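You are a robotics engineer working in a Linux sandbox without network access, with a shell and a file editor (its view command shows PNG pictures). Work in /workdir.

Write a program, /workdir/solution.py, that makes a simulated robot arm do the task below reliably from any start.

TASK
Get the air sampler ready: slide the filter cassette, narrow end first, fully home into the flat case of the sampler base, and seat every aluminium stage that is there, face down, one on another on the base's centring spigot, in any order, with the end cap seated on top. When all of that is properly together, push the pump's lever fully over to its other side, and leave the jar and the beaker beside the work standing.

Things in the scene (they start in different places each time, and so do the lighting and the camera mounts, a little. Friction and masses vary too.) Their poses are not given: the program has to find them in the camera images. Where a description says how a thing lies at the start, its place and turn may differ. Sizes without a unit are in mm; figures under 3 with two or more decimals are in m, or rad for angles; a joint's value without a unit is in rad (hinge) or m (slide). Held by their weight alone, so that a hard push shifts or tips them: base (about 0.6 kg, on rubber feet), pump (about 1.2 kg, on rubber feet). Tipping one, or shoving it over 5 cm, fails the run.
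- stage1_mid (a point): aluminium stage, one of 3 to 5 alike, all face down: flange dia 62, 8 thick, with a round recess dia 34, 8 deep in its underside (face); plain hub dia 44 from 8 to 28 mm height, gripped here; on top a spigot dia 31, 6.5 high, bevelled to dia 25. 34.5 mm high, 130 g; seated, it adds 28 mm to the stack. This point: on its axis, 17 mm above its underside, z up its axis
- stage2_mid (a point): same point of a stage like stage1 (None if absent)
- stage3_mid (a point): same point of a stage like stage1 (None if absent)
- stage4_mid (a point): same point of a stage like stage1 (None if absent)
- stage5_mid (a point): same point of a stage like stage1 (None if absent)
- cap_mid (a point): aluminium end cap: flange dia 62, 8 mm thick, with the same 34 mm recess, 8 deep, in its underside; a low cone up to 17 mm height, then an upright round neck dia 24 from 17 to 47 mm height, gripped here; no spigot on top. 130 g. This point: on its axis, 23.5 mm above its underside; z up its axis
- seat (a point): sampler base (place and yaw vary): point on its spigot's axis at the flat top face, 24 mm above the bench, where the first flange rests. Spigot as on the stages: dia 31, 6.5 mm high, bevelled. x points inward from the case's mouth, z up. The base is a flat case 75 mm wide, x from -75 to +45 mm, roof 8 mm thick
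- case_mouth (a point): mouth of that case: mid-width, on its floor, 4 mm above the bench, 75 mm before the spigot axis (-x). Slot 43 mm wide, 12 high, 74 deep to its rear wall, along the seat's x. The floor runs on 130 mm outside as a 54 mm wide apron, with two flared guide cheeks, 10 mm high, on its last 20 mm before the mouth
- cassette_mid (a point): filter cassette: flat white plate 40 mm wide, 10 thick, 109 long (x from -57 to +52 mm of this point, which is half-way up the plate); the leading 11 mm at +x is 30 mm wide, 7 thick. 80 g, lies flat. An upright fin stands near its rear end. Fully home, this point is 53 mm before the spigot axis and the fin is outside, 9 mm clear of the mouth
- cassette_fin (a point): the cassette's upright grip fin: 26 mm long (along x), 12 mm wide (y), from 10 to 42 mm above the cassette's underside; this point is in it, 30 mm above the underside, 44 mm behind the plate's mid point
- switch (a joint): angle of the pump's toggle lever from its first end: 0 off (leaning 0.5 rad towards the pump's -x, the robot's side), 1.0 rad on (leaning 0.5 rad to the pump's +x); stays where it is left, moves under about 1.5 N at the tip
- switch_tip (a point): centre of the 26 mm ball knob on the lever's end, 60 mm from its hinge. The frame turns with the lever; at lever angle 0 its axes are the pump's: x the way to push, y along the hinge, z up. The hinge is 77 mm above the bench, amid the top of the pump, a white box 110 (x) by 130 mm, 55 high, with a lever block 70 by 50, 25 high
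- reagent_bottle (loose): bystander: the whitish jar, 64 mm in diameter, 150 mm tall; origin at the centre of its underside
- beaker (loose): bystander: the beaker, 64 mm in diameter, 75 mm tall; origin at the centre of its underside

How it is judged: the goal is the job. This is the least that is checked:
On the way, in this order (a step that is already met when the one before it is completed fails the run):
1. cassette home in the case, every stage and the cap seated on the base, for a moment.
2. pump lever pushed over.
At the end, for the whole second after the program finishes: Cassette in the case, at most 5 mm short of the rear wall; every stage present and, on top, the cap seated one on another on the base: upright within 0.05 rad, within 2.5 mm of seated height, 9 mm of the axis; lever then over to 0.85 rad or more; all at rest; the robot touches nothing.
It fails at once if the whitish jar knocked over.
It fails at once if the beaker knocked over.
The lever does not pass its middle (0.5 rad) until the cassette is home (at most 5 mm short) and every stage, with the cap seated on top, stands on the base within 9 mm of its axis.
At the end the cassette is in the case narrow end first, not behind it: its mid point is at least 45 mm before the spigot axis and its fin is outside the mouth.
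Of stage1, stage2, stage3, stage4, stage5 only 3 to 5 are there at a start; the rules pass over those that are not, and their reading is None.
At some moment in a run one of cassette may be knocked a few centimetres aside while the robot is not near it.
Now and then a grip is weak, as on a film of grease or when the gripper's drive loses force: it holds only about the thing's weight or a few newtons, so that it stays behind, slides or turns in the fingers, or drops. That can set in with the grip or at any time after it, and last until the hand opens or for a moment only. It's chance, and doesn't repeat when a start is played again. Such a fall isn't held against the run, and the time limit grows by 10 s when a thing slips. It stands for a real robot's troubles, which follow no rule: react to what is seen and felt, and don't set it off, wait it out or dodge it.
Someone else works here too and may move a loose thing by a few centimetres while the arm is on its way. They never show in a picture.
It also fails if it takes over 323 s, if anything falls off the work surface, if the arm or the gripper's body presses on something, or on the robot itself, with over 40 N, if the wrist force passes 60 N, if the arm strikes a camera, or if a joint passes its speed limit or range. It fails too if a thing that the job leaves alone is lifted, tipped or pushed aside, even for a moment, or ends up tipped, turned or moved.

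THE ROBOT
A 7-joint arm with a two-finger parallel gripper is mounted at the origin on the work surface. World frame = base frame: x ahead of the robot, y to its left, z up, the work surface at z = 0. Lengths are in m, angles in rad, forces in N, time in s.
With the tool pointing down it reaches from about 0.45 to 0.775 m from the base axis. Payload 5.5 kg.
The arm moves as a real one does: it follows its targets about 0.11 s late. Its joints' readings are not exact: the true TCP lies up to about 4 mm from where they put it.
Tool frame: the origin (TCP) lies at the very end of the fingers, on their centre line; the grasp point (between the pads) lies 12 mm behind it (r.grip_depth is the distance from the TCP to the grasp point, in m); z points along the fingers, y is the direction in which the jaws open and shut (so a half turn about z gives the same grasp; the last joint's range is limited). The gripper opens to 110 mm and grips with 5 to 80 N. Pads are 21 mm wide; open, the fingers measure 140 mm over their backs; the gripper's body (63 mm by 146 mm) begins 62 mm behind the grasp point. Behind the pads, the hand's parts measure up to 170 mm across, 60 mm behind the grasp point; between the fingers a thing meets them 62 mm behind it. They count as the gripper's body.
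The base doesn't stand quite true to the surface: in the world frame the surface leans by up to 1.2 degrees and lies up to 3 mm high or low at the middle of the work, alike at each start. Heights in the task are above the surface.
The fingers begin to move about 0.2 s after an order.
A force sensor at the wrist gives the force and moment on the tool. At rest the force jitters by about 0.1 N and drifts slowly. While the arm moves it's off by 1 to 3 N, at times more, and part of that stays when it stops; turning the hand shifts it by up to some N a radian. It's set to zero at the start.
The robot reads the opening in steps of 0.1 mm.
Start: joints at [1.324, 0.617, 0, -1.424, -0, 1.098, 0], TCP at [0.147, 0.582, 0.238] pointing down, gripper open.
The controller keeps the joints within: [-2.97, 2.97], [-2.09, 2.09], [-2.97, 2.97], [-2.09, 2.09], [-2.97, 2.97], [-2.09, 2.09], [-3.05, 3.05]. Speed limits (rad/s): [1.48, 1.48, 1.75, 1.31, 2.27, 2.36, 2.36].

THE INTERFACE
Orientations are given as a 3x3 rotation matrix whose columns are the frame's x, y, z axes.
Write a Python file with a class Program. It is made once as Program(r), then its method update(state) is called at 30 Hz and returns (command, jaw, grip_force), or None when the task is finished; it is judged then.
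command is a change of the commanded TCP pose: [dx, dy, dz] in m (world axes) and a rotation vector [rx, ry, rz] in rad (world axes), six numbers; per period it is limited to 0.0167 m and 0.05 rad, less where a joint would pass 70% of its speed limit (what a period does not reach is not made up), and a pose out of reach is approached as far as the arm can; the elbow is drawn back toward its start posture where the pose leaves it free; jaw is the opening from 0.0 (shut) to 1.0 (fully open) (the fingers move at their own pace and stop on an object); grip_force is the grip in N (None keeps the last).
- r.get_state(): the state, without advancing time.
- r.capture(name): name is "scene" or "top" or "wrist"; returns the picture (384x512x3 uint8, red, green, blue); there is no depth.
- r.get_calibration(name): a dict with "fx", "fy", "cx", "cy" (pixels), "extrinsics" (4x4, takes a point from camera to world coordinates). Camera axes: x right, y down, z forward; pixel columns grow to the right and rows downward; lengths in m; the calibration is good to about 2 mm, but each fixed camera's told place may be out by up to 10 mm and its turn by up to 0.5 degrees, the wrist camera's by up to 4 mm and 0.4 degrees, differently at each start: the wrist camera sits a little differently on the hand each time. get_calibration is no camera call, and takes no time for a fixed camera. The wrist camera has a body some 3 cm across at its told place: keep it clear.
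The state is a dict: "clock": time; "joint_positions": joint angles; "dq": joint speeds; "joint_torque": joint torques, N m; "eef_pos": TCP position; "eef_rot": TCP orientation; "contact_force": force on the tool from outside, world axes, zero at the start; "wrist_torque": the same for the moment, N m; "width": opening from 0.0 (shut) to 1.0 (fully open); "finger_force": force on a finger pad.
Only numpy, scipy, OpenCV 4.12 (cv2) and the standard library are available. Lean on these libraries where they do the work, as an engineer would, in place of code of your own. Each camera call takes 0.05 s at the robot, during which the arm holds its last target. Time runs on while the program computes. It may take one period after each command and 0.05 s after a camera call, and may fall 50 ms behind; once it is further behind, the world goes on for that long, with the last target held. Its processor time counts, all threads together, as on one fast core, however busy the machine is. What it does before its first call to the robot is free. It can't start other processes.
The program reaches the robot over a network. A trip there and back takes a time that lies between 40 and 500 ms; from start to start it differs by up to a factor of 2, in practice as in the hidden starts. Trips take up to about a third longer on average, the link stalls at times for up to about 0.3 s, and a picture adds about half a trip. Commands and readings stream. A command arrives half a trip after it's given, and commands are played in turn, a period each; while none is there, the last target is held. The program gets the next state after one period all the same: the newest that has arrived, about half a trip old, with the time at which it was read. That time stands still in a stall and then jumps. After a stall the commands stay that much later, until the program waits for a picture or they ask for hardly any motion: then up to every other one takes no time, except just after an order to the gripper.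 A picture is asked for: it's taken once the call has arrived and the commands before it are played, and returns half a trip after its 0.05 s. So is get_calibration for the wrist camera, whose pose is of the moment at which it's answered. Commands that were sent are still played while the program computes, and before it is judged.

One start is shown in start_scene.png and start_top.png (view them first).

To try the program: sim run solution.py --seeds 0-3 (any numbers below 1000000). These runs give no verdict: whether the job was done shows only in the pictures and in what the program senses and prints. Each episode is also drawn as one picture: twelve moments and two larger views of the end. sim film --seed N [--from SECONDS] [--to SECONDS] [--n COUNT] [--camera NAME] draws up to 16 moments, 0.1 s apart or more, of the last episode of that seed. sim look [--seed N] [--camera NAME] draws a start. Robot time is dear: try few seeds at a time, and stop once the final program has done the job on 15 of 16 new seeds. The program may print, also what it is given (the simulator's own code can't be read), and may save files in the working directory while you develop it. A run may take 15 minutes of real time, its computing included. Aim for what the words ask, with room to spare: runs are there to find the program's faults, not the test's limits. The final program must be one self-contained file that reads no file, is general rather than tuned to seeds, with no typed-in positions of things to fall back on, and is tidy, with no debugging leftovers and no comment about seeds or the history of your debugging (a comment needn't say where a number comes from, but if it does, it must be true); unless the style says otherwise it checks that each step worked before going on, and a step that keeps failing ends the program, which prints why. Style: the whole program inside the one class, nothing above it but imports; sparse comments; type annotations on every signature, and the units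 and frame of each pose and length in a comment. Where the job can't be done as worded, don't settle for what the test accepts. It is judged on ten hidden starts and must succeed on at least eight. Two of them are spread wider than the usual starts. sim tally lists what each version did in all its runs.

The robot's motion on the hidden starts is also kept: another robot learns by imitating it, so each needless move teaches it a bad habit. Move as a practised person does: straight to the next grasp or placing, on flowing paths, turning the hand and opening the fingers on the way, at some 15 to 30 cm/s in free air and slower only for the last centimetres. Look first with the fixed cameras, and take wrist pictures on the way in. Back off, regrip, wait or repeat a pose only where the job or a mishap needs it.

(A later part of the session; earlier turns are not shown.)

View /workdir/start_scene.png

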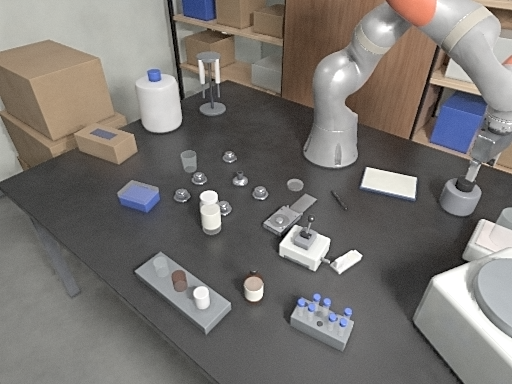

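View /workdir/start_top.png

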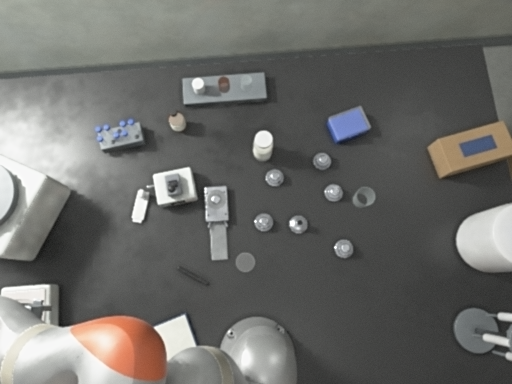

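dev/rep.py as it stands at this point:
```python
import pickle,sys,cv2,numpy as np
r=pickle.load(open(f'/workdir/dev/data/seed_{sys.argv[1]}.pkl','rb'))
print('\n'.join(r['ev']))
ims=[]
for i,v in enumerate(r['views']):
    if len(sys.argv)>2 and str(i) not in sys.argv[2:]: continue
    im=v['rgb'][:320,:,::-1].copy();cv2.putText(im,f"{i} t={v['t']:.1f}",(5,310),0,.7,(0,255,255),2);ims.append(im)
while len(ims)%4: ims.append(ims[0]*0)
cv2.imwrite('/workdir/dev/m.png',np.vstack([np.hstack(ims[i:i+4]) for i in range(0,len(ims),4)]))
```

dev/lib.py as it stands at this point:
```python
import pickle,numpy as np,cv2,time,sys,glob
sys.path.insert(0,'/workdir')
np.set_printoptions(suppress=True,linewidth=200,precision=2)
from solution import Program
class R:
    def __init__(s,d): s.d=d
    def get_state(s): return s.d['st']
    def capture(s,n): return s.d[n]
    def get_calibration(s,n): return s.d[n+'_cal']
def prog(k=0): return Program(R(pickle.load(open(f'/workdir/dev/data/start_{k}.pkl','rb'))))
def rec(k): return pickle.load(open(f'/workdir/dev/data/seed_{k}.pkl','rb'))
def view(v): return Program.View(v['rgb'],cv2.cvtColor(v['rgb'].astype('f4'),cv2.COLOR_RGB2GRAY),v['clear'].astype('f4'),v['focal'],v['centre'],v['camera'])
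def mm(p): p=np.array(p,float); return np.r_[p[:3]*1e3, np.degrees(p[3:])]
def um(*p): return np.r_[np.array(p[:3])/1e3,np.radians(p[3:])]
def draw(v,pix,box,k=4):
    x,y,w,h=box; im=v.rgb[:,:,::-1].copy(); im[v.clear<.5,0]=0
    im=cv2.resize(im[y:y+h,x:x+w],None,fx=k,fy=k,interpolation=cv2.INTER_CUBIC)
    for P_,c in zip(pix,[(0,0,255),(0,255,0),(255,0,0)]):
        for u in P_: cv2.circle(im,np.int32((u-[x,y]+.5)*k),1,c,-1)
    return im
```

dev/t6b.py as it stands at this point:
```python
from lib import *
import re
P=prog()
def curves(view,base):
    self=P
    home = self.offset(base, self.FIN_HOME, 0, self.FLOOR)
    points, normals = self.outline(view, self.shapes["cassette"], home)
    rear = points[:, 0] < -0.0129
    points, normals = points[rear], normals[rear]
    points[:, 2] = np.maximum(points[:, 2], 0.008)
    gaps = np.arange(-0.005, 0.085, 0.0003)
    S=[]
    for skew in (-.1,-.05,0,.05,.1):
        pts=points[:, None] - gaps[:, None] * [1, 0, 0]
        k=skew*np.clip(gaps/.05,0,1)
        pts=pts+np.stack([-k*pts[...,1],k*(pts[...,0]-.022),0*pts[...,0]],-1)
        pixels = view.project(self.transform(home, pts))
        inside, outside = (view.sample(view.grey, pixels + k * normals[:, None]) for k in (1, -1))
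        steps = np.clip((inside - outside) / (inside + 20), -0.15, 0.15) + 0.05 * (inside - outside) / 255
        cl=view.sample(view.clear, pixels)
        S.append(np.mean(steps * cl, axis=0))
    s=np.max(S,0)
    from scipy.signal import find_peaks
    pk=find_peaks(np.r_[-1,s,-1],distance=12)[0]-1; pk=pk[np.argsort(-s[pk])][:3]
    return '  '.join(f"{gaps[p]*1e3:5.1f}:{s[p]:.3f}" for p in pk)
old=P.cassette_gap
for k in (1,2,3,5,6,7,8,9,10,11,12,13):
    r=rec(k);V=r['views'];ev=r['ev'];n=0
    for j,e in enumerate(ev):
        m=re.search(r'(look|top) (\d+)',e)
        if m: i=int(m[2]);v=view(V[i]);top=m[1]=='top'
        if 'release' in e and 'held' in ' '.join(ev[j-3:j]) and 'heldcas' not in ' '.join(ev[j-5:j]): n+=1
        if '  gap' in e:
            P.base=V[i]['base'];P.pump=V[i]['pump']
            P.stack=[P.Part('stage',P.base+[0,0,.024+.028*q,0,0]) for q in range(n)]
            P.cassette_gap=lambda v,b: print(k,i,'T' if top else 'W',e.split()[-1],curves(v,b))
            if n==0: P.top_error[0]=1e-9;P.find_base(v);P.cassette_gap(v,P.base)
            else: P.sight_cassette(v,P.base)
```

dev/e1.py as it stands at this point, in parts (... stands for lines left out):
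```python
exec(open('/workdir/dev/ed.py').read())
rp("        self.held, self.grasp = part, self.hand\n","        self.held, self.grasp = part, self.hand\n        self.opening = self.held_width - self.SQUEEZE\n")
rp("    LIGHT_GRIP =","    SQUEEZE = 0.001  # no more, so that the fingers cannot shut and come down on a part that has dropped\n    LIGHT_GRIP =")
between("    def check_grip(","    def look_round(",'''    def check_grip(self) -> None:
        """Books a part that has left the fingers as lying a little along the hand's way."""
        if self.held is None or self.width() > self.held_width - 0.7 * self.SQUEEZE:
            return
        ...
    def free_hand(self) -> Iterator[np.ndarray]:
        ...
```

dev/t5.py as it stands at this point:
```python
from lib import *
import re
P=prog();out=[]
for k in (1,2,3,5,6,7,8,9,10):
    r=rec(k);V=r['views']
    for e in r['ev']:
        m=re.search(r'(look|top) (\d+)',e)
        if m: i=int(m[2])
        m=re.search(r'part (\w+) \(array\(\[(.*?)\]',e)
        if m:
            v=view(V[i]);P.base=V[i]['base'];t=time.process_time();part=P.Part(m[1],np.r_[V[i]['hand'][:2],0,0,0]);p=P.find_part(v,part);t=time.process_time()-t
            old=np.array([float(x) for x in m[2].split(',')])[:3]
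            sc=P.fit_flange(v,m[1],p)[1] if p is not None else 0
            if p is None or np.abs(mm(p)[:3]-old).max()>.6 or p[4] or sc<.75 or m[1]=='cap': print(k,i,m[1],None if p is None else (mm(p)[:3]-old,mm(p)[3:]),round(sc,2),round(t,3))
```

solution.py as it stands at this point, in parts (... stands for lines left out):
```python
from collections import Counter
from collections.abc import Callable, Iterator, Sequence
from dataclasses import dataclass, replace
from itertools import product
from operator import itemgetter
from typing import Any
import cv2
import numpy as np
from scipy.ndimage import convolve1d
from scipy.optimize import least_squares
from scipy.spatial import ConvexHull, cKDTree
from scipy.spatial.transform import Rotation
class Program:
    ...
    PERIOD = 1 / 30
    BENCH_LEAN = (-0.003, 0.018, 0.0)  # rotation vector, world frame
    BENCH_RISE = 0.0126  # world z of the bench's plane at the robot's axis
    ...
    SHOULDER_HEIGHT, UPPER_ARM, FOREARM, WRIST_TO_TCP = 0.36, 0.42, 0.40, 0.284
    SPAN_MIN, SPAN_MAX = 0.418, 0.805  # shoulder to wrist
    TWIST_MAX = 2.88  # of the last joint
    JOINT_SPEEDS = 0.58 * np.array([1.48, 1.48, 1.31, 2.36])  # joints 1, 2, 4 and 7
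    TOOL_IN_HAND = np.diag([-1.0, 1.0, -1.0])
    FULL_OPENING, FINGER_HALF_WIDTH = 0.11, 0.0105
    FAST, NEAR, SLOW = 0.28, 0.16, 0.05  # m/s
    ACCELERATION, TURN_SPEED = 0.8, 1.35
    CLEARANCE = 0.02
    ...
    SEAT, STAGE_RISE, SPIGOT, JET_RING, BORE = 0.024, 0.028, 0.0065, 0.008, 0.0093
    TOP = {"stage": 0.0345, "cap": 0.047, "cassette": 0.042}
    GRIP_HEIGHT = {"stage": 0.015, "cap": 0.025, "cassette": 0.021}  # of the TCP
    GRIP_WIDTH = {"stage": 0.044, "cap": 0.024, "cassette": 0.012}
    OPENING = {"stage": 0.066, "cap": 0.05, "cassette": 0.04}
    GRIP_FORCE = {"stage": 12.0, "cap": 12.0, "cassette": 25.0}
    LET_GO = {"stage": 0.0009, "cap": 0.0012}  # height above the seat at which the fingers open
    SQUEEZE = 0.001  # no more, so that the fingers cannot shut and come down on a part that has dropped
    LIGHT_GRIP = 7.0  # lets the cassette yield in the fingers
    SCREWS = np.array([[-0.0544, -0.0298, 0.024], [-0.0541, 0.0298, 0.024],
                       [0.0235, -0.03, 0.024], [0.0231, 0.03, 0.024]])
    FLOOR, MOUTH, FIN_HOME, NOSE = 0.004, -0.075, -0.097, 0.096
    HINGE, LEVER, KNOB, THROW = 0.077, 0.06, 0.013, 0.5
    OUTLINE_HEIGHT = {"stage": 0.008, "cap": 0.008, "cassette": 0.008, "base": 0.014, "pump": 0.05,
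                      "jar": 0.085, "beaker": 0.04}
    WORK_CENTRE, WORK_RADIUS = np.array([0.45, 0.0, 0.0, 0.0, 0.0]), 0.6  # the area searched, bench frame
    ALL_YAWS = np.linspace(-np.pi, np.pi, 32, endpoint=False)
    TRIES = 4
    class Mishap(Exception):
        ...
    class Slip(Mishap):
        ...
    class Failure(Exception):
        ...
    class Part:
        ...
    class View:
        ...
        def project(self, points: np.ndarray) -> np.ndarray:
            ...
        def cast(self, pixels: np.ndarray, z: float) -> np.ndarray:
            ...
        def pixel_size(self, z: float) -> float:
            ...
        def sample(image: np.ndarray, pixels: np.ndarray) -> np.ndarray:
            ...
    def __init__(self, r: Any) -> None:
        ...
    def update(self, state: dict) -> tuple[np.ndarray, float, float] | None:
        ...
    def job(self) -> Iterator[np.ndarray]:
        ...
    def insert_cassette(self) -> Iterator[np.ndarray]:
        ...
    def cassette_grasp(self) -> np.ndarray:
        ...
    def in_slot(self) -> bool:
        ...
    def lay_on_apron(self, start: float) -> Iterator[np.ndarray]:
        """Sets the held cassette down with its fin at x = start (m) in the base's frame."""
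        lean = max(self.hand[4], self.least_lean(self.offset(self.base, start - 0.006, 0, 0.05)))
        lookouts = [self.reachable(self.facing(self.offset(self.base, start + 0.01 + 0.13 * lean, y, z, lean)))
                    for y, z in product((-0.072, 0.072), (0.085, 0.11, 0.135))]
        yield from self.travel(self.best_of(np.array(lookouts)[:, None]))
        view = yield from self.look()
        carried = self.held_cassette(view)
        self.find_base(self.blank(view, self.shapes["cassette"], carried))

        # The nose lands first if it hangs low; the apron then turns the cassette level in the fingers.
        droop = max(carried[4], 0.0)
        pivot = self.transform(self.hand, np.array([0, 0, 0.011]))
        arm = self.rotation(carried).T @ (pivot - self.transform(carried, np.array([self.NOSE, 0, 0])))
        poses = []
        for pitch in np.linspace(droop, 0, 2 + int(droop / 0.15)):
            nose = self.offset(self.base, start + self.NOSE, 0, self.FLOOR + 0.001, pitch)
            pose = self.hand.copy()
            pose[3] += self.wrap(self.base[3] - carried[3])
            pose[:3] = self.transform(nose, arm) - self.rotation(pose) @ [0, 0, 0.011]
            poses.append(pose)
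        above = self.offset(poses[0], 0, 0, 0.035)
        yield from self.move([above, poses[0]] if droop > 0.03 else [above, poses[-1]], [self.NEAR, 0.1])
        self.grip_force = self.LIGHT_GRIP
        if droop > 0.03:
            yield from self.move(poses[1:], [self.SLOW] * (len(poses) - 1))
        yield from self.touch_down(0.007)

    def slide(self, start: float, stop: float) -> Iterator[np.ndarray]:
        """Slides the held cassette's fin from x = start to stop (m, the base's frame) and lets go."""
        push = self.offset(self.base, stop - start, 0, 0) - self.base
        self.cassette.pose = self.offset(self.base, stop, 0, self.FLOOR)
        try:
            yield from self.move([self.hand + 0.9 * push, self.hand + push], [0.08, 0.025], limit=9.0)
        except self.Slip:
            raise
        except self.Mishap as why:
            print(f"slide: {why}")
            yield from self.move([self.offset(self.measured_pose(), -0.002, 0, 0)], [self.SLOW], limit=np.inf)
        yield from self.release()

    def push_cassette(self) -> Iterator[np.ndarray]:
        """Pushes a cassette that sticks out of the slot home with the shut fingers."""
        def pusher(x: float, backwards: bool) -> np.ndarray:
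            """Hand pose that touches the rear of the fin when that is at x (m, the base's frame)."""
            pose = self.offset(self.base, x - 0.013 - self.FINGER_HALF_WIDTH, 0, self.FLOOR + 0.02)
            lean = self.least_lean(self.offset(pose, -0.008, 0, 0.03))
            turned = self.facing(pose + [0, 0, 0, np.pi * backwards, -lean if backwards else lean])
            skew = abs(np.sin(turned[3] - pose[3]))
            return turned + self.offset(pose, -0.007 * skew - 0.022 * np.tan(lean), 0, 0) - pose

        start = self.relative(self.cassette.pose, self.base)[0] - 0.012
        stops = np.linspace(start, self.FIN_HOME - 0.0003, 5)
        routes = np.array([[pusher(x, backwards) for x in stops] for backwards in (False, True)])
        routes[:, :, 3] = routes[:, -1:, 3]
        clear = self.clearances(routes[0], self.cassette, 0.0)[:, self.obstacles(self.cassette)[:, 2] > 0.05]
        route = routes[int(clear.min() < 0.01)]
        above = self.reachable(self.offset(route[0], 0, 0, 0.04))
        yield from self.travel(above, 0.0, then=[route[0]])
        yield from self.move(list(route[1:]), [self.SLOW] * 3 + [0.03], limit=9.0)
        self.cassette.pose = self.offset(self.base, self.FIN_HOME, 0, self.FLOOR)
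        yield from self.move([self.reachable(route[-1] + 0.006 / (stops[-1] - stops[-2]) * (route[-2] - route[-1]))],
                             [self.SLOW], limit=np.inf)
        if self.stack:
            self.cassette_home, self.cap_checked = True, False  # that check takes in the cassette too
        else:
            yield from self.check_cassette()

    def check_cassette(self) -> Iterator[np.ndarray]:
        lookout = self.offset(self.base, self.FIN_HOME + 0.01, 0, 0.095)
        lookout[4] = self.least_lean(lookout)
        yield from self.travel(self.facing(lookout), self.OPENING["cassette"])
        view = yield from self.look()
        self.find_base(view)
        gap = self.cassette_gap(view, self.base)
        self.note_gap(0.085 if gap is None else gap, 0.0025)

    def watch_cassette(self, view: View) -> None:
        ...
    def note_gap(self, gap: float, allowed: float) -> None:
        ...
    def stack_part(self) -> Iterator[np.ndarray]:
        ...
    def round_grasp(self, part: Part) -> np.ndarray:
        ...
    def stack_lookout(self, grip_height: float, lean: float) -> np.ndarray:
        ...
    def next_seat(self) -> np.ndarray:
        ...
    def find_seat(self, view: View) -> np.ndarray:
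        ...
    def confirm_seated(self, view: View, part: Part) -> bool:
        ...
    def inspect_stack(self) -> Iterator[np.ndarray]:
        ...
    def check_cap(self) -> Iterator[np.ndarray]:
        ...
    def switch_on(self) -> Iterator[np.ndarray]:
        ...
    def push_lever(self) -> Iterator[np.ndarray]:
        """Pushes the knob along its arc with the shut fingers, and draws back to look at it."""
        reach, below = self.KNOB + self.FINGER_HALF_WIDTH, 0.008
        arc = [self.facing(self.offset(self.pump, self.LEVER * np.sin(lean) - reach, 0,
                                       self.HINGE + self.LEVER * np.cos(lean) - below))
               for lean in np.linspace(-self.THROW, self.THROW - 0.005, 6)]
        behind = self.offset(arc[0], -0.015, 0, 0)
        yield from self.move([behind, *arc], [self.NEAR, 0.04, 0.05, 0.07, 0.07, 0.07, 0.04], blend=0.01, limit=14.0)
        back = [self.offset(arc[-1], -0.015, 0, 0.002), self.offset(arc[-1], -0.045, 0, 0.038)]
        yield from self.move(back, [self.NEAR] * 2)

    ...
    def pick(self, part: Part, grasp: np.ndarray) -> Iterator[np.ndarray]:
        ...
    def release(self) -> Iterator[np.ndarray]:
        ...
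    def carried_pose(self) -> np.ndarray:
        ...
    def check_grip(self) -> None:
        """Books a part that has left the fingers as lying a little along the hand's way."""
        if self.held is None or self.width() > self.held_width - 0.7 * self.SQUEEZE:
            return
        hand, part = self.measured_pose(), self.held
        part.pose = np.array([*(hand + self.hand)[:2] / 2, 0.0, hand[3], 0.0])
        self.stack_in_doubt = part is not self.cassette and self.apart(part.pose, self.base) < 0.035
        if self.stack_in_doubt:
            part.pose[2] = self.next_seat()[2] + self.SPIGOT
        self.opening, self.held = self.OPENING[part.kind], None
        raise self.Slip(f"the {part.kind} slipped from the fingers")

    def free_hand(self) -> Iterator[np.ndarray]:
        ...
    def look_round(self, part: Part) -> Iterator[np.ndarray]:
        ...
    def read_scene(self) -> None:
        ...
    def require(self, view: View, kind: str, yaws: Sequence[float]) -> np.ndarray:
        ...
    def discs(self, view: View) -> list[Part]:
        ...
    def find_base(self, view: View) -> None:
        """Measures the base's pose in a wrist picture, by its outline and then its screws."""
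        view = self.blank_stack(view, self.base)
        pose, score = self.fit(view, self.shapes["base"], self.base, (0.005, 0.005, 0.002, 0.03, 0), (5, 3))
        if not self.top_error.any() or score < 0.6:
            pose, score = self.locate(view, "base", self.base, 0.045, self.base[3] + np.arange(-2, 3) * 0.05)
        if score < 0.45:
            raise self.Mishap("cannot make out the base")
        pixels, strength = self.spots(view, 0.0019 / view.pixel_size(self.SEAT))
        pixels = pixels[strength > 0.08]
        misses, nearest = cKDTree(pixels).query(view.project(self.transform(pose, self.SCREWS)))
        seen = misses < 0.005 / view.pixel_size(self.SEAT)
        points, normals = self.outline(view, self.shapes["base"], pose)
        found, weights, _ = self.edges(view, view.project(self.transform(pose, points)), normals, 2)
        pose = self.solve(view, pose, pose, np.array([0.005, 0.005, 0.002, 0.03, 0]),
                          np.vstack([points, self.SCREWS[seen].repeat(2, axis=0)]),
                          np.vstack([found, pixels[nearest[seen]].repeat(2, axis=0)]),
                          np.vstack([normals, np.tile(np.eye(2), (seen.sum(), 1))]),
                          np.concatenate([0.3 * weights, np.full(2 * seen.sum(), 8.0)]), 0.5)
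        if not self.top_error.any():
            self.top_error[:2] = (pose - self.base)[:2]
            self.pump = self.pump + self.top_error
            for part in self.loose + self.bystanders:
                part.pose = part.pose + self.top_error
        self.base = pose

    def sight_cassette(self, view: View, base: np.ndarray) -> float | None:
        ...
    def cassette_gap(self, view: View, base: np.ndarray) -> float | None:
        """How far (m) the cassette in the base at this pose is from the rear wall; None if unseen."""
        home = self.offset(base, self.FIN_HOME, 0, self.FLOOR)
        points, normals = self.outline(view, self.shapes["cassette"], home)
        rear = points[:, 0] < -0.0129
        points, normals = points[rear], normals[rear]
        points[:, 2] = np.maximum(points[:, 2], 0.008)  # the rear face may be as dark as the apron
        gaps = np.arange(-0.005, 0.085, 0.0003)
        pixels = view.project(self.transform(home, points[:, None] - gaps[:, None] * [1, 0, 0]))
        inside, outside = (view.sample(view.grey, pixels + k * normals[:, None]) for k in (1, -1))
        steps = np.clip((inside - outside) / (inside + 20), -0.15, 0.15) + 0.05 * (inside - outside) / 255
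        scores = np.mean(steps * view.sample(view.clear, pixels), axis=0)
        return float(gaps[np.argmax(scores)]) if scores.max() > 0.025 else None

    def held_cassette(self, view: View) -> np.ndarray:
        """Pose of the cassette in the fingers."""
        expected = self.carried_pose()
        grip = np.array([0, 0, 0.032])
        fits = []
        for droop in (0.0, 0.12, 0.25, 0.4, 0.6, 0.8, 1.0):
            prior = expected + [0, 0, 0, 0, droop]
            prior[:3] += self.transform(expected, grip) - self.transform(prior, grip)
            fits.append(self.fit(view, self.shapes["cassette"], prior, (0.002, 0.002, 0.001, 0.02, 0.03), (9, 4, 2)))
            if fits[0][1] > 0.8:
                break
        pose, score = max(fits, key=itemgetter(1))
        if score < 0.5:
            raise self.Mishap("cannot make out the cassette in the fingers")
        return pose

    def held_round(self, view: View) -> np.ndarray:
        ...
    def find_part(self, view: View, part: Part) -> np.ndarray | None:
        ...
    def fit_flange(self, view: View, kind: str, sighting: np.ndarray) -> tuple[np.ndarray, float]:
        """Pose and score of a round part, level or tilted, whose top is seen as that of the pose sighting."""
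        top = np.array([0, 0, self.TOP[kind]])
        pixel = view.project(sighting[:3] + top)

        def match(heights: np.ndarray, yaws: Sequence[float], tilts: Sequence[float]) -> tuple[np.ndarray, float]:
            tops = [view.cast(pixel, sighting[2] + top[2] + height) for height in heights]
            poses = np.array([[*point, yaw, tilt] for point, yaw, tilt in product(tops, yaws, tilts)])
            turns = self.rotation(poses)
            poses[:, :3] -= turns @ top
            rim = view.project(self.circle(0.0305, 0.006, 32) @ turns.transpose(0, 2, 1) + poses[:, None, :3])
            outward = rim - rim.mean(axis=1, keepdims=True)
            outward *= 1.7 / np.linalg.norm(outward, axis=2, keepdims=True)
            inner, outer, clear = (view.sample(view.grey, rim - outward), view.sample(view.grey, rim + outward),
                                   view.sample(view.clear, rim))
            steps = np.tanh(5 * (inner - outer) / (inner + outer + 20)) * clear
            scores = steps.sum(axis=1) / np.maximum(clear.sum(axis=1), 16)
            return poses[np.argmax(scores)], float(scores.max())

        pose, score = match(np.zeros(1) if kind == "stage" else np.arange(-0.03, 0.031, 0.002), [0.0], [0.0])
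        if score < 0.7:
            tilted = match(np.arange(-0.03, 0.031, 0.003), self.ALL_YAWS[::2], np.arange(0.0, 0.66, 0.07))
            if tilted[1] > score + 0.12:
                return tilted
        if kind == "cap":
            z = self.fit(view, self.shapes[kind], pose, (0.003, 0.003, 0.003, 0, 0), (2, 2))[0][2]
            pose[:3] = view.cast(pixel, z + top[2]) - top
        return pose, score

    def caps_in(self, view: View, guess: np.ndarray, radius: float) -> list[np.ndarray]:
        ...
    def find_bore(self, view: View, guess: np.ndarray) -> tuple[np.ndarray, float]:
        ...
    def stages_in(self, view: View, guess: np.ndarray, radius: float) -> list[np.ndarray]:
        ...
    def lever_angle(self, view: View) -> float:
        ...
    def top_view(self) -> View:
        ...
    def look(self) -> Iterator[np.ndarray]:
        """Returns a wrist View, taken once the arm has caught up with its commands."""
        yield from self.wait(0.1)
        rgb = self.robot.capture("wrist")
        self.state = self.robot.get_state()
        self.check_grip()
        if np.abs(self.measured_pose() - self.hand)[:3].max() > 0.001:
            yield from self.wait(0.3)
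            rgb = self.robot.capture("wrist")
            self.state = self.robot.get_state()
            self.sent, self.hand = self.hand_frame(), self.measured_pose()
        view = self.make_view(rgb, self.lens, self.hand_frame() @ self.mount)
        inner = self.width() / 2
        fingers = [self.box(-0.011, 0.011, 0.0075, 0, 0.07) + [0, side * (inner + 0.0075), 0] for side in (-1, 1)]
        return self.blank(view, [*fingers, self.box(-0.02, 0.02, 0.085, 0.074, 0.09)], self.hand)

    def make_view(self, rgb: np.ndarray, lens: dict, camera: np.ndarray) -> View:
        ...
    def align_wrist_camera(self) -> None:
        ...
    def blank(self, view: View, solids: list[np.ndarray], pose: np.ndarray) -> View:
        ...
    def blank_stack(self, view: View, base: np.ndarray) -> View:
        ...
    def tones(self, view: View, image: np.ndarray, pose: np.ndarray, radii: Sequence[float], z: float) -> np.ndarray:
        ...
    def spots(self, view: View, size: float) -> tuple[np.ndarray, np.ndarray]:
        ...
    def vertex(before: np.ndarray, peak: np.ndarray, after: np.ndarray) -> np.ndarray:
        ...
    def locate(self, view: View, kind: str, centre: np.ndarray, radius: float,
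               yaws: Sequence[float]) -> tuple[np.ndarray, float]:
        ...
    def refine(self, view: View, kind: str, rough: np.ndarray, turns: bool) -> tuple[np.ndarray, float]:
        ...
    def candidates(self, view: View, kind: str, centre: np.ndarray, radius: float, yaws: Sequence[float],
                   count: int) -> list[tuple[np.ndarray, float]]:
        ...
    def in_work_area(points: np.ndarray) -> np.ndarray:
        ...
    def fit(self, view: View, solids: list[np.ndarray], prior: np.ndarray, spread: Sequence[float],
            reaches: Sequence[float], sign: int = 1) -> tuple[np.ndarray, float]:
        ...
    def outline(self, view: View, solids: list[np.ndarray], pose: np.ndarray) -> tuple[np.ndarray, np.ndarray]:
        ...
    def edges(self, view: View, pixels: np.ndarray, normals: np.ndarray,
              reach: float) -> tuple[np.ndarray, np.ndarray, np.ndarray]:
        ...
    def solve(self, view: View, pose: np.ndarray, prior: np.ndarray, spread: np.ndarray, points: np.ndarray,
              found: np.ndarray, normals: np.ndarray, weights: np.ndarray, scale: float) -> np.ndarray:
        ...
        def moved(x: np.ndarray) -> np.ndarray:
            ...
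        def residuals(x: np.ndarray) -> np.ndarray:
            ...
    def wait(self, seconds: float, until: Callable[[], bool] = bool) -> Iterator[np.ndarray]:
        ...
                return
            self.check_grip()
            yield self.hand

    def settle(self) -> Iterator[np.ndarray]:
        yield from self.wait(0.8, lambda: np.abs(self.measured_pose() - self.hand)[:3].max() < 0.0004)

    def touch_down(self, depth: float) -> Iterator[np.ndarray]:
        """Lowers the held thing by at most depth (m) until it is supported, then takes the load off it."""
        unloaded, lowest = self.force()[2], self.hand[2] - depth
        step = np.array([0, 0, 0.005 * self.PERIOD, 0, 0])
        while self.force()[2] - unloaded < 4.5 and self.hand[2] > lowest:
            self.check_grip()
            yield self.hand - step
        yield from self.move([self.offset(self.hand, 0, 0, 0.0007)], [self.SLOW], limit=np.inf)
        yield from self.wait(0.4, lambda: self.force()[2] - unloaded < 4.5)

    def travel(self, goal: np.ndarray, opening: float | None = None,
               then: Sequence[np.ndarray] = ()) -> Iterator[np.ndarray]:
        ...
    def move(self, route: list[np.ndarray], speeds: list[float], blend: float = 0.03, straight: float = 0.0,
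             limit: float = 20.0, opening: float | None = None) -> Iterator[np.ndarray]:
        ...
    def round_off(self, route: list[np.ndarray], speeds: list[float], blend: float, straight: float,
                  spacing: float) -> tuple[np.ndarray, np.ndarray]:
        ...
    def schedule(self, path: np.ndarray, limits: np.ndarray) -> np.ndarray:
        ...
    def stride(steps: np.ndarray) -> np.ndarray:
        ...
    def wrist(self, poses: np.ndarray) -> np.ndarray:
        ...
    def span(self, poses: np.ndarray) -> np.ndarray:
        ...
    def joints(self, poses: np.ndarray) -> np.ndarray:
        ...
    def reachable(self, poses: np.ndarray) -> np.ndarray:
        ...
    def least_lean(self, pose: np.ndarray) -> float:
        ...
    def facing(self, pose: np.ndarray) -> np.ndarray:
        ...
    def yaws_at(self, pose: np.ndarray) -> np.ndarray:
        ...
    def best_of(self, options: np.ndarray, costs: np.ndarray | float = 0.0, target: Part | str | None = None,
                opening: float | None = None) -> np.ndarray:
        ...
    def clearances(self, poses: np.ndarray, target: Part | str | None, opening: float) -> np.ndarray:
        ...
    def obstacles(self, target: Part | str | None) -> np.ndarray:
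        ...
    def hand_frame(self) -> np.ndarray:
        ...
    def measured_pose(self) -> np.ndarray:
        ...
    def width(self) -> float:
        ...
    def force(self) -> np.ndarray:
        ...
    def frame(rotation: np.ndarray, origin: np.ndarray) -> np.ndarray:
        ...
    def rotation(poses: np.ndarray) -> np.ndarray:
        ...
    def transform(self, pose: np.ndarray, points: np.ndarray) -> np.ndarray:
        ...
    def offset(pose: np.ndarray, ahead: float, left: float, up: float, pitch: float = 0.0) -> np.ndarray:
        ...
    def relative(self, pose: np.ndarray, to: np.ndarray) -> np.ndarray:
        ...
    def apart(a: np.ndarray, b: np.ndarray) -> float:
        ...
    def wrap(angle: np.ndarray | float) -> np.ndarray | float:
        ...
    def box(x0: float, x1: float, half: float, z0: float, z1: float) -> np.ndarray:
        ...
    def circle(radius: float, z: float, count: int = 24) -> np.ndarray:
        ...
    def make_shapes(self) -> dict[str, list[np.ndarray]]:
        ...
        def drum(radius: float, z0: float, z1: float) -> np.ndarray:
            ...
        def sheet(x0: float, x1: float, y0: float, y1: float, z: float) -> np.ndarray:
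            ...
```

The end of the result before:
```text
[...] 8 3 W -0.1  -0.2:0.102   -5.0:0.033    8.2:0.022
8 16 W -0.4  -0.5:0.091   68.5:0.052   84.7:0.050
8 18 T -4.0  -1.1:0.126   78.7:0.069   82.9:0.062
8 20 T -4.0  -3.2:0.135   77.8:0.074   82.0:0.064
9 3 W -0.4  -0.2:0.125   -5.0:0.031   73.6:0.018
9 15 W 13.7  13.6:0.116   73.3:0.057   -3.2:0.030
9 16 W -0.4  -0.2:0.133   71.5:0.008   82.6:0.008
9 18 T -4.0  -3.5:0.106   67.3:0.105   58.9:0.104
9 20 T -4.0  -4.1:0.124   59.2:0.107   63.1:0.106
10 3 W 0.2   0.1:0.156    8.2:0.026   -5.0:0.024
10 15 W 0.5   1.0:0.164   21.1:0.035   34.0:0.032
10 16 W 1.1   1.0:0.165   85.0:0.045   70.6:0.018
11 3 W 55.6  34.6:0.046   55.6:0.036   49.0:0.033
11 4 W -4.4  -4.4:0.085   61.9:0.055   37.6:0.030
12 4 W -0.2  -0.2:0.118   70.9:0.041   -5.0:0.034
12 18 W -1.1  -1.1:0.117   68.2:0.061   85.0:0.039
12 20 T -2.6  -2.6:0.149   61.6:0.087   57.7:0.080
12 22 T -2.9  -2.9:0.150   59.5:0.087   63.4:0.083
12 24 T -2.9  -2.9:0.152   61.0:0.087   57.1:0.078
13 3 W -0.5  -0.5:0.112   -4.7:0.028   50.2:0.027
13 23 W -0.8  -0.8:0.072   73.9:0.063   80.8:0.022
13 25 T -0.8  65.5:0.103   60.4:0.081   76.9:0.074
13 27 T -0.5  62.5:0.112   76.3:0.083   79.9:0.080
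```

```bash
cd /workdir/dev && python3 - <<'P'
s=open('t6b.py').read()
s=s.replace("    S=[]\n","""    S=[]
    clear=cv2.erode(view.clear,np.ones((3,3)))
    cv2.polylines(clear,[cv2.convexHull(np.int32(view.project(self.transform(base,self.shapes['base'][1])).round()))],True,0,4)
""").replace("cl=view.sample(view.clear, pixels)","cl=view.sample(clear, pixels)")
open('t6b.py','w').write(s)
P
python3 t6b.py
```

```text
1 3 W 0.2   0.4:0.160   -4.4:0.024   76.0:0.006
1 19 W 14.0  14.5:0.145   76.3:0.026    1.6:0.025
2 3 W 0.2   0.4:0.147   -5.0:0.032    8.8:0.028
2 16 W -1.3  -1.4:0.138   85.0:0.020   71.8:0.018
2 17 W -0.4  -0.5:0.079   72.7:0.021   59.8:0.014
2 18 W -0.7  -0.8:0.110   68.2:0.018   37.9:0.011
3 3 W 0.5   0.4:0.120   -5.0:0.031    8.8:0.021
3 17 W 42.8  43.0:0.122    4.6:0.047   38.5:0.047
3 19 T -1.6   0.1:0.114   70.0:0.014   33.7:0.011
3 21 T -1.6   0.1:0.112   70.0:0.020   39.1:0.010
3 23 T -1.3   0.4:0.119   72.7:0.103   59.5:0.100
5 3 W -0.1  -0.2:0.095   58.6:0.075   37.6:0.046
5 17 T -4.0   1.6:0.105   55.9:0.013   75.4:0.012
5 19 T -4.0   1.9:0.105   74.2:0.015   55.3:0.014
6 3 W 0.5   0.4:0.113   35.5:0.014   46.9:0.010
6 16 W 0.2   0.1:0.117   68.5:0.014   74.5:0.013
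6 18 T 1.1   3.1:0.108   72.1:0.007   45.1:0.004
6 20 T 1.7   3.7:0.107   70.9:0.010   41.2:0.006
7 3 W 0.5   0.4:0.155    8.5:0.023   -5.0:0.022
7 17 W 50.9  49.6:0.133   60.4:0.053   11.2:0.049
7 18 W 1.7   1.6:0.105   77.8:0.011   29.2:0.009
7 19 W 0.5   0.7:0.095   -4.7:0.021   84.4:0.008
7 20 W 0.5   1.6:0.105   -4.7:0.028   64.3:0.011
8 3 W -0.1  -0.2:0.102   -5.0:0.033    8.2:0.022
8 16 W -0.4  -0.5:0.091   85.0:0.020   64.3:0.018
8 18 T -4.0  -1.1:0.074   28.9:0.010   85.0:0.009
8 20 T -4.0  -3.2:0.082   77.2:0.010   85.0:0.009
9 3 W -0.4  -0.2:0.125   -5.0:0.031   48.4:0.015
9 15 W 13.7  13.6:0.116   -3.2:0.030    3.1:0.021
9 16 W -0.4  -0.2:0.133   82.9:0.006   76.0:0.005
9 18 T -4.0  -1.7:0.079   57.7:0.026   72.4:0.018
9 20 T -4.0  -1.7:0.086   39.4:0.026   73.0:0.025
10 3 W 0.2   0.1:0.156    8.2:0.026   -5.0:0.024
10 15 W 0.5   1.0:0.131   47.2:0.012   21.1:0.011
10 16 W 1.1   0.7:0.165   84.4:0.018   10.3:0.009
11 3 W 55.6  34.6:0.046   55.6:0.036   49.0:0.033
11 4 W -4.4  -4.4:0.084   61.9:0.055   37.6:0.030
12 4 W -0.2  -0.2:0.118   70.9:0.041   -5.0:0.034
12 18 W -1.1  -1.1:0.117   69.4:0.018   75.7:0.011
12 20 T -2.6  -0.2:0.106   76.3:0.011   34.9:0.007
12 22 T -2.9  -0.2:0.106   76.0:0.010   71.2:0.009
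12 24 T -2.9  -1.7:0.106   74.5:0.009   34.9:0.006
13 3 W -0.5  -0.5:0.112   -4.7:0.028   73.9:0.023
13 23 W -0.8  -0.8:0.072   74.5:0.020   69.1:0.007
13 25 T -0.8   0.1:0.064   70.3:0.014   77.2:0.013
13 27 T -0.5   0.4:0.069   73.9:0.024   67.0:0.022
```

```bash
cd /workdir/dev && for k in 1 2 3 5 6 7 8 9 10 11 12 13; do python3 rep.py $k | grep -A4 MISHAP | grep -e MISHAP -e 'part ' -e 'locate cas' | sed "s/^/$k: /" | cut -c1-150; done; for k in 1 2 3 5 6 7 8 9 10 12 13; do python3 rep.py $k | grep -e ' base \[.* d ' -e touch| sed 's/.*\] d/d/' | tr '\n' ' '; echo; done
```

```text
1: 41.6   MISHAP [ 567.2 -283.1   75.5   84.8    0. ] [ 0.7 -2.3  0.3] 1.5
1: 43.0   part stage (array([ 584.1, -358.3,    0.2]), 'd', array([  7.6, -25.6,   0.2]))
1: 45.2   MISHAP [ 557.3 -222.5   98.8   84.8    0. ] [0.2 0.9 0.4] 1.0
1: 46.5   part stage (array([ 569.9, -284.9,    0.6]), 'd', array([ 1.7, -7.5,  0.6]))
1: 61.2   MISHAP [516.3  68.6 239.   99.8   0. ] [0.1 0.1 0.3] 50.0
3: 56.3   MISHAP [624.2  31.5 239.7  61.6   0. ] [ 0.2 -0.1 -0.2] 50.0
3: 64.6   MISHAP [635.8 225.6 124.2 -33.    0. ] [-6.7  3.3  6.2] 0.5
7: 38.5   MISHAP [ 561.4 -213.7   80.    68.9    0. ] [ 1.4 -1.4 -0.1] 1.0
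7: 39.8   part stage (array([ 588.8, -272.1,    1.5]), 'd', array([  7.8, -18.1,   1.5]))
7: 63.2   MISHAP [640.7 171.6 239.8  98.9   0. ] [-0.   0.2 -0.1] 50.0
8: 37.6   MISHAP [ 540.  -166.2  115.3   66.2    0. ] [-1.4  0.6 -0.8] 29.4
8: 38.8   part stage (array([ 547.1, -175.2,   22.3]), 'd', array([32.3, 43.7, 22.3]))
8: 41.7   MISHAP [ 547.1 -175.2   37.3   66.2    0. ] [0.  0.2 0.1] 55.9
8: 42.7   part stage (array([ 551.4, -141.7,    1.2]), 'd', array([  4.4,  33.6, -21.1]))
9: 27.2   MISHAP [ 423.2 -175.8   69.9   51.2    0. ] [ 0.4 -2.1 -0.3] 1.2
9: 28.6   part stage (array([ 367.4, -252.4,   -1.2]), 'd', array([-21. , -26.4,  -1.2]))
9: 49.7   MISHAP [605.6  81.2 211.9  96.2   0. ] [-0.2 -0.  -0.2] 50.0
10: 15.9   MISHAP [ 534.2 -253.6   85.7   76.6    0. ] [ 1.  -2.6  0.8] 0.9
10: 17.2   part stage (array([ 554.3, -305.8,   -0.1]), 'd', array([  4.9, -14.5,  -0.1]))
11: 13.0   MISHAP [620.5  89.7  94.8 -10.8   0. ] [-0.4  0.5  0. ] 40.0
11: 20.9   MISHAP [554.7 -65.3  62.6  12.9   0. ] [-2.1  0.6  0.2] 42.4
11: 22.0   part stage (array([ 548.4, -104.1,    0.3,    0. ,    0. ]), 'd', array([ -2.6, -10. ,   0.3]))
11: 25.9   MISHAP [719.6  71.5  40.8  42.9   0. ] [-13.3   6.2  46. ] 42.7
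11: 31.1   MISHAP [710.8  65.1  56.1  87.9  -4. ] [-0.1 -0.2  0.3] 64.2
11: 32.1   part stage (array([ 708.7,   64.7,   39.4, -157.5,    4. ]), 'd', array([-2.1, -1.5, -1.8]))
12: 5.8   MISHAP [486.5 214.2  97.2  50.    0. ] [ 0.3 -1.1  1.1] 10.9
12: 7.2   locate cassette [489.5 223.8  -0.  104.5   0. ] 0.93
12: 21.9   MISHAP [706.   83.2  40.8  37.2   0. ] [-0.   0.5  0.3] 42.6
12: 53.5   MISHAP [650.9  42.2 174.   37.2   0. ] [-0.3  0.1  0.3] 22.5
12: 55.0   part cap (array([644.5,  15.4,  -0.3,   0. ,   0. ]), 'd', array([ -6.4, -26.8,  -0.3]))
12: 64.3   MISHAP [473.  393.2 127.1  -7.4   0. ] [-9.7  1.  10.7] 0.5
13: 15.7   MISHAP [601.6  39.8  42.5   9.2   0. ] [1.9 0.1 0.1] 42.7
13: 43.6   MISHAP [ 558.7 -401.7  144.    84.2    0. ] [ 0.2 -1.9  2.8] 42.4
13: 44.7   part stage (array([ 538. , -432.6,    0.8,    0. ,    0. ]), 'd', array([ -3.3, -11.6,   0.8]))
13: 55.6   MISHAP [592.6 -26.7 202.2  84.2   0. ] [ 2.   2.3 -0.3] 22.7
13: 57.1   part cap None
13: 59.3   MISHAP [393.1 309.  240.   69.2   0. ] [-0.6  1.1 -0.3] 50.0
13: 61.8   part cap (array([542.8, -39.5,  -0.4,   0. ,   0. ]), 'd', array([-0.2,  1.7, -0.4]))
d [  9.4 -17.   -0.6  -0.5   0. ] 7.9   touch dz -0.8 [-0.8 -0.1  0.1] d [0.4 1.1 1.  0.4 0. ] d [-0.7 -0.3 -0.2  0.   0. ] d [-0.2 -1.1 -0.6  0.   0. ] 
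d [-9.5 -4.6  3.4  0.2  0. ] 9.2   touch dz -4.47 [-0.2 -0.3 -0.8] d [ 0.6 -0.1 -1.7 -0.   0. ] d [ 0.3  0.9 -0.6  0.1  0. ] 
d [-0.8  4.2  1.4 -0.   0. ] 8.8   touch dz -2.13 [-0.2 -0.2 -1.1] d [ 0.2  0.5 -0.1  0.   0. ] d [-0.3 -0.1 -0.5  0.1  0. ] d [-0.8 -0.2  0.6 -0.1  0. ] 
d [ 3.7 -3.8  1.3 -0.7  0. ] 7.7   touch dz -0.3 [ 0.5 -0.4  0.4] d [0.1 1.2 0.8 0.4 0. ] d [ 0.4  0.6 -0.4  0.1  0. ] 
d [ 2.3 -1.2  0.8 -0.1  0. ] 8.4   touch dz -2.97 [-0.4 -0.7  3.1] d [ 0.1  1.1  0.4 -0.   0. ] d [-0.7 -0.4 -0.4  0.   0. ] 
d [-0.5 -1.7  2.2  0.1  0. ] 8.7   touch dz -2.8 [ 0.1 -0.9  0. ] d [-0.6 -0.6 -0.6 -0.1  0. ] d [-0.3 -0.2 -0.4  0.1  0. ] 
d [1.2 4.2 1.9 0.2 0. ] 9.1   touch dz -4.13 [-0.   1.1  1.2] d [ 0.1  0.3 -0.7 -0.   0. ] d [ 0.5  0.7 -0.4  0.   0. ] 
d [-9.9 -6.3  2.   0.1  0. ] 8.1   touch dz -3.97 [-1.  -0.5  2.7] d [ 0.2  0.1 -0.3 -0.   0. ] d [-0.4  0.6 -0.6  0.1  0. ] 
d [ 2.6 -6.4  1.8  0.4  0. ] 8.4   touch dz -4.13 [0.5 0.1 0.4] d [-0.1 -0.  -0.2 -0.1  0. ] d [-0.2  0.2  0.  -0.1  0. ] 
d [  0.8 -10.7   1.   -0.2   0. ] 13.7   touch dz -1.63 [-0.2  0.   1.6] d [0.3 0.7 0.3 0.2 0. ] d [-0.1  0.6 -0.2  0.1  0. ] d [-0.4 -0.5 -0.  -0.1  0. ] d [-0.4 -0.4 -0.  -0.   0. ] d [ 0.3  0.1  0.3 -0.1  0. ] 
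d [-14.8 -13.5   2.1  -0.3   0. ] 8.0   touch dz 0.37 [1.3 0.4 2.1] d [ 0.1  0.2 -0.4  0.1  0. ] d [ 0.   0.4 -0.3  0.   0. ] d [-0.3 -0.4 -0.2 -0.1  0. ] d [-0.5 -0.1 -0.2  0.1  0. ] d [-0.3 -0.3  0.3 -0.2  0. ] d [ 0.3  0.5 -0.1 -0.1  0. ]
```

```bash
cd /workdir && cat dev/ed.py && cat > /tmp/p.py <<'P'
exec(open('/workdir/dev/ed.py').read())
rp("TRIES = 4","TRIES = 6")
# touch down
rp("""        above = self.offset(poses[0], 0, 0, 0.035)
        yield from self.move([above, poses[0]] if""","""        above, unloaded = self.offset(poses[0], 0, 0, 0.035), self.force()[2]
        yield from self.move([above, poses[0]] if""")
rp("self.touch_down(0.007)","self.touch_down(0.007, unloaded)")
rp('''    def touch_down(self, depth: float) -> Iterator[np.ndarray]:
        """Lowers the held thing by at most depth (m) until it is supported, then takes the load off it."""
        unloaded, lowest = self.force()[2], self.hand[2] - depth
''','''    def touch_down(self, depth: float, unloaded: float) -> Iterator[np.ndarray]:
        """Lowers the held thing by at most depth (m) until the upward force is well over unloaded (N), and eases off."""
        lowest = self.hand[2] - depth
''')
rp("""        yield from self.wait(0.4, lambda: self.force()[2] - unloaded < 4.5)""",
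"""        yield from self.wait(0.8, lambda: self.force()[2] - unloaded < 4.5)""")
# slide
rp('''        push = self.offset(self.base, stop - start, 0, 0) - self.base
        self.cassette.pose = self.offset(self.base, stop, 0, self.FLOOR)
''','''        first, push = self.hand, self.offset(self.base, stop - start, 0, 0) - self.base
''')
rp('''[self.SLOW], limit=np.inf)
        yield from self.release()

    def push_cassette''','''[self.SLOW], limit=np.inf)
        self.cassette.pose = self.offset(self.base, start + self.apart(self.hand, first), 0, self.FLOOR)
        yield from self.release()

    def push_cassette''')
rp("lookout = self.offset(self.base, self.FIN_HOME + 0.01, 0, 0.095)","lookout = self.offset(self.cassette.pose, 0.01, 0, 0.091)")
# gap
between('''        gaps = np.arange(-0.005, 0.085, 0.0003)''','''    def held_cassette''','''        inner = cv2.erode(view.clear, np.ones((3, 3)))
        apron = view.project(self.transform(base, self.shapes["base"][1]))
        cv2.polylines(inner, [cv2.convexHull(np.int32(apron.round()))], True, 0, 4)

        def match(gaps: np.ndarray, skews: Sequence[float], clear: np.ndarray) -> tuple[float, float]:
            """The best of the gaps (m) and its score; far out, the cassette may lie turned about the mouth."""
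            scores = []
            for skew in skews:
                moved = points[:, None] - gaps[:, None] * [1, 0, 0]
                turn = skew * np.clip(gaps / 0.05, 0, 1)[:, None]
                moved += turn * np.cross([0, 0, 1], moved - [self.MOUTH - self.FIN_HOME, 0, 0])
                pixels = view.project(self.transform(home, moved))
                inside, outside = (view.sample(view.grey, pixels + k * normals[:, None]) for k in (1, -1))
                steps = np.clip((inside - outside) / (inside + 20), -0.15, 0.15) + 0.05 * (inside - outside) / 255
                scores.append(np.mean(steps * view.sample(clear, pixels), axis=0))
            return float(gaps[np.argmax(np.max(scores, axis=0))]), float(np.max(scores))

        gap, score = match(np.arange(-0.005, 0.085, 0.0005), (-0.1, -0.05, 0, 0.05, 0.1), inner)
        if gap < 0.01:
            gap = match(gap + np.arange(-0.004, 0.004, 0.0002), (0,), view.clear)[0]
        return gap if score > 0.05 else None

''')
rp("self.box(-0.02, 0.02, 0.085, 0.074, 0.09)","self.box(-0.02, 0.023, 0.085, 0.074, 0.09)")
# base
between('''        view = self.blank_stack(view, self.base)
        pose, score = self.fit(''','''        points, normals = self.outline(view, self.shapes["base"], pose)''','''        view = self.blank_stack(view, self.base)
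        pixels, strength = self.spots(view, 0.0019 / view.pixel_size(self.SEAT))
        pixels = pixels[strength > 0.08]

        def screws(base: np.ndarray) -> tuple[np.ndarray, np.ndarray]:
            """Which screws are seen where this pose has them, and the index of each one's spot."""
            misses, index = cKDTree(pixels).query(view.project(self.transform(base, self.SCREWS)))
            return misses < 0.005 / view.pixel_size(self.SEAT), index

        pose, score = self.fit(view, self.shapes["base"], self.base, (0.005, 0.005, 0.002, 0.03, 0), (5, 3))
        if not self.top_error.any() or score < 0.6 or screws(pose)[0].sum() < 2 or abs(pose[2]) > 0.003:
            pose, score = max((pose, score), self.locate(view, "base", self.base, 0.045,
                                                         self.base[3] + np.arange(-2, 3) * 0.05),
                              key=lambda fit: fit[1] + 0.1 * screws(fit[0])[0].sum())
        if score < 0.45:
            raise self.Mishap("cannot make out the base")
        seen, nearest = screws(pose)
''')
# flange
between('''        pixel = view.project(sighting[:3] + top)
''','''            turns = self.rotation(poses)''','''        pixel, eye = view.project(sighting[:3] + top), view.camera[:3, 3]
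        ray = sighting[:3] + top - eye

        def match(heights: np.ndarray, yaws: Sequence[float], tilts: Sequence[float]) -> tuple[np.ndarray, float]:
            poses = np.array([[0, 0, height, yaw, tilt] for height, yaw, tilt in product(heights, yaws, tilts)])
''')
rp('''            poses[:, :3] -= turns @ top
''','''            # A stage's distance comes from the size of its ring of jets, which a tilt foreshortens.
            scale = np.sqrt(np.abs(turns[..., 2] @ ray / ray[2])) if kind == "stage" else 1.0
            poses[:, :3] = eye + ray * (scale + poses[:, 2] / ray[2])[:, None] - turns @ top
''')
rp('''        pose, score = match(np.zeros(1) if kind == "stage" else np.arange(-0.03, 0.031, 0.002), [0.0], [0.0])
        if score < 0.7:
            tilted = match(np.arange(-0.03, 0.031, 0.003), self.ALL_YAWS[::2], np.arange(0.0, 0.66, 0.07))
''','''        heights = np.arange(-0.004, 0.0041, 0.002) if kind == "stage" else np.arange(-0.03, 0.031, 0.002)
        pose, score = match(np.zeros(1) if kind == "stage" else heights, [0.0], [0.0])
        if score < 0.7:
            tilted = match(heights, self.ALL_YAWS[::1 if kind == "stage" else 2], np.arange(0.0, 0.66, 0.04))
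''')
# lever
between('''        reach, below = self.KNOB''','''        yield from self.move([behind''','''        leans = np.linspace(-self.THROW, self.THROW - 0.005, 7)
        # The fingers roll with the knob and slide a little, so that their friction helps it along.
        heights = self.HINGE + self.LEVER * np.cos(leans) + self.KNOB * leans - 0.008 * np.abs(leans) - 0.009
        arc = [self.facing(self.offset(self.pump, x - self.KNOB - self.FINGER_HALF_WIDTH, 0, z))
               for x, z in zip(self.LEVER * np.sin(leans), heights)]
        behind = self.offset(arc[0], -0.014, 0, -0.008)
''')
rp("[self.NEAR, 0.04, 0.05, 0.07, 0.07, 0.07, 0.04], blend=0.01","[self.NEAR, 0.05, 0.06, *[0.08] * 4, 0.04], blend=0.01")
rp('''        """Books a part that has left the fingers as lying a little along the hand's way."""''','''        """Books a part that has left the fingers as lying under the hand."""''')
rp("part.pose = np.array([*(hand + self.hand)[:2] / 2, 0.0, hand[3], 0.0])","part.pose = np.array([*hand[:2], 0.0, hand[3], 0.0])")
save()
P
python3 /tmp/p.py; sed -i 's/def touch_down(s,d):/def touch_down(s,d,u):/; s/super().touch_down(d)/super().touch_down(d,u)/' dev/wrap.txt
cd dev; cat > t8.py <<'P'
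from lib import *
import re
P=prog()
for k in (1,2,3,5,6,7,8,9,10,11,12,13):
    r=rec(k);V=r['views'];ev=r['ev'];n=0;out=[]
    for j,e in enumerate(ev):
        m=re.search(r'(look|top) (\d+)',e)
        if m: i=int(m[2]);v=view(V[i]);top=m[1]=='top'
        if 'release' in e and 'held' in ' '.join(ev[j-3:j]) and 'heldcas' not in ' '.join(ev[j-5:j]): n+=1
        if '  gap' in e:
            P.base=V[i]['base'];P.pump=V[i]['pump'];t=time.process_time()
            P.stack=[P.Part('stage',P.base+[0,0,.024+.028*q,0,0]) for q in range(n)]
            if n==0: P.top_error[0]=1e-9;P.find_base(v);g=P.cassette_gap(v,P.base);out.append(str(mm(P.base-V[i]['base'])[:3].round(1)))
            else: g=P.sight_cassette(v,P.base)
            out.append(f"{'T' if top else 'W'}{e.split()[-1]}>{g and round(g*1e3,1)}({time.process_time()-t:.2f})")
    print(k,*out)
V=rec(11)['views'];P.stack=[]
for i in (8,9,10):
    P.base=V[i]['base'];t=time.process_time();p=P.find_part(view(V[i]),P.Part('stage',um(712,64,27,0,0)));print(mm(p),time.process_time()-t)
V=rec(8)['views']
P
python3 t8.py; python3 t5.py;python3 rep.py 8 | grep -B1 -A6 '^38.8   part'
```

```text
s=open('/workdir/solution.py').read()
def rp(a,b):
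    global s
    assert s.count(a)==1,(s.count(a),a)
    s=s.replace(a,b)
def between(a,b,new):
    global s
    i=s.index(a);j=s.index(b,i);s=s[:i]+new+s[j:]
def save(): open('/workdir/solution.py','w').write(s)
1 [0.4 1.1 1. ] W0.2>0.3(0.07) W14.0>14.5(0.03)
2 [ 0.6 -0.1 -1.7] W0.2>0.3(0.07) W-1.3>-1.4(0.02) W-0.4>-0.5(0.04) W-0.7>-0.7(0.04)
3 [ 0.2  0.5 -0.1] W0.5>0.3(0.05) W42.8>43.0(0.03) T-1.6>-0.0(0.02) T-1.6>-0.2(0.02) T-1.3>0.3(0.02)
5 [0.1 1.2 0.8] W-0.1>-0.2(0.06) T-4.0>-1.0(0.02) T-4.0>-2.0(0.02)
6 [0.1 1.1 0.4] W0.5>0.5(0.05) W0.2>0.2(0.03) T1.1>1.5(0.02) T1.7>2.3(0.02)
7 [-0.6 -0.6 -0.6] W0.5>0.5(0.05) W50.9>49.5(0.03) W1.7>1.7(0.03) W0.5>0.8(0.03) W0.5>1.5(0.03)
8 [ 0.1  0.3 -0.7] W-0.1>-0.2(0.05) W-0.4>-0.5(0.04) T-4.0>-1.6(0.02) T-4.0>-3.2(0.03)
9 [ 0.2  0.1 -0.3] W-0.4>-0.3(0.05) W13.7>13.5(0.03) W-0.4>-0.4(0.03) T-4.0>-3.5(0.03) T-4.0>-4.1(0.02)
10 [-0.1 -0.  -0.2] W0.2>0.2(0.06) W0.5>1.0(0.03) W1.1>1.1(0.03)
11 [-0.5  0.2  1.4] W55.6>None(0.06) [-7.   3.   4.3] W-4.4>-4.5(0.06)
12 [0.3 0.7 0.3] W-0.2>-0.2(0.05) W-1.1>-1.0(0.03) T-2.6>-2.5(0.02) T-2.9>-2.9(0.02) T-2.9>-3.1(0.02)
13 [ 0.1  0.2 -0.4] W-0.5>-0.5(0.05) W-0.8>-0.8(0.03) T-0.8>-0.2(0.02) T-0.5>-0.9(0.03)
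[ 711.43   63.36   28.83 -135.      9.17] 0.05150365700000048
1 13 stage (array([ 0.03, -0.02,  0.01]), array([0., 0.])) 0.7 0.019
1 16 cap (array([-0.06,  0.22,  0.42]), array([0., 0.])) 0.9 0.136
2 14 cap (array([0.18, 0.24, 0.73]), array([0., 0.])) 0.93 0.271
3 14 cap (array([0.05, 0.11, 0.29]), array([0., 0.])) 0.94 0.105
5 12 cap (array([0.11, 0.2 , 0.59]), array([0., 0.])) 0.96 0.079
6 14 cap (array([0.09, 0.26, 0.64]), array([0., 0.])) 0.93 0.107
7 11 stage (array([ 0.01, -0.04,  0.03]), array([0., 0.])) 0.74 0.014
7 15 cap (array([-0.07,  0.15,  0.51]), array([0., 0.])) 0.94 0.096
8 11 stage (array([  4.53,  32.95, -22.01]), array([0., 0.])) 0.94 0.014
8 14 cap (array([0.09, 0.25, 0.76]), array([0., 0.])) 0.94 0.105
9 9 stage (array([-0.04,  0.05,  0.03]), array([0., 0.])) 0.71 0.015
9 13 cap (array([-0.09,  0.22,  0.58]), array([0., 0.])) 0.89 0.103
10 11 cap (array([0.26, 0.17, 0.79]), array([0., 0.])) 0.9 0.115
38.8 look 11 [ 514.8 -219.    80.    66.2    0. ] lag [-0.  0.  0.]
38.8   part stage (array([ 547.1, -175.2,   22.3]), 'd', array([32.3, 43.7, 22.3]))
41.7   MISHAP [ 547.1 -175.2   37.3   66.2    0. ] [0.  0.2 0.1] 55.9
41.7   release [ 547.1 -175.2   37.3   66.2    0. ] F [0.  0.2 0.1]
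42.7 look 12 [ 547.1 -175.2  102.3   66.2    0. ] lag [ 0.1 -0.  -0.1]
42.7   part stage (array([ 551.4, -141.7,    1.2]), 'd', array([  4.4,  33.6, -21.1]))
44.2   picked [ 551.4 -141.7   16.2   66.2    0. ] 43.5
45.8 look 13 [606.4 -27.4 163.8  66.2   0. ] lag [-0.  -0.1 -0.1]
Traceback (most recent call last):
  File "/workdir/dev/t8.py", line 19, in <module>
    P.base=V[i]['base'];t=time.process_time();p=P.find_part(view(V[i]),P.Part('stage',um(712,64,27,0,0)));print(mm(p),time.process_time()-t)
                                                                                                                ~~^^^
  File "/workdir/dev/lib.py", line 13, in mm
    def mm(p): p=np.array(p,float); return np.r_[p[:3]*1e3, np.degrees(p[3:])]
                                                 ~^^^^
IndexError: too many indices for array: array is 0-dimensional, but 1 were indexed
```

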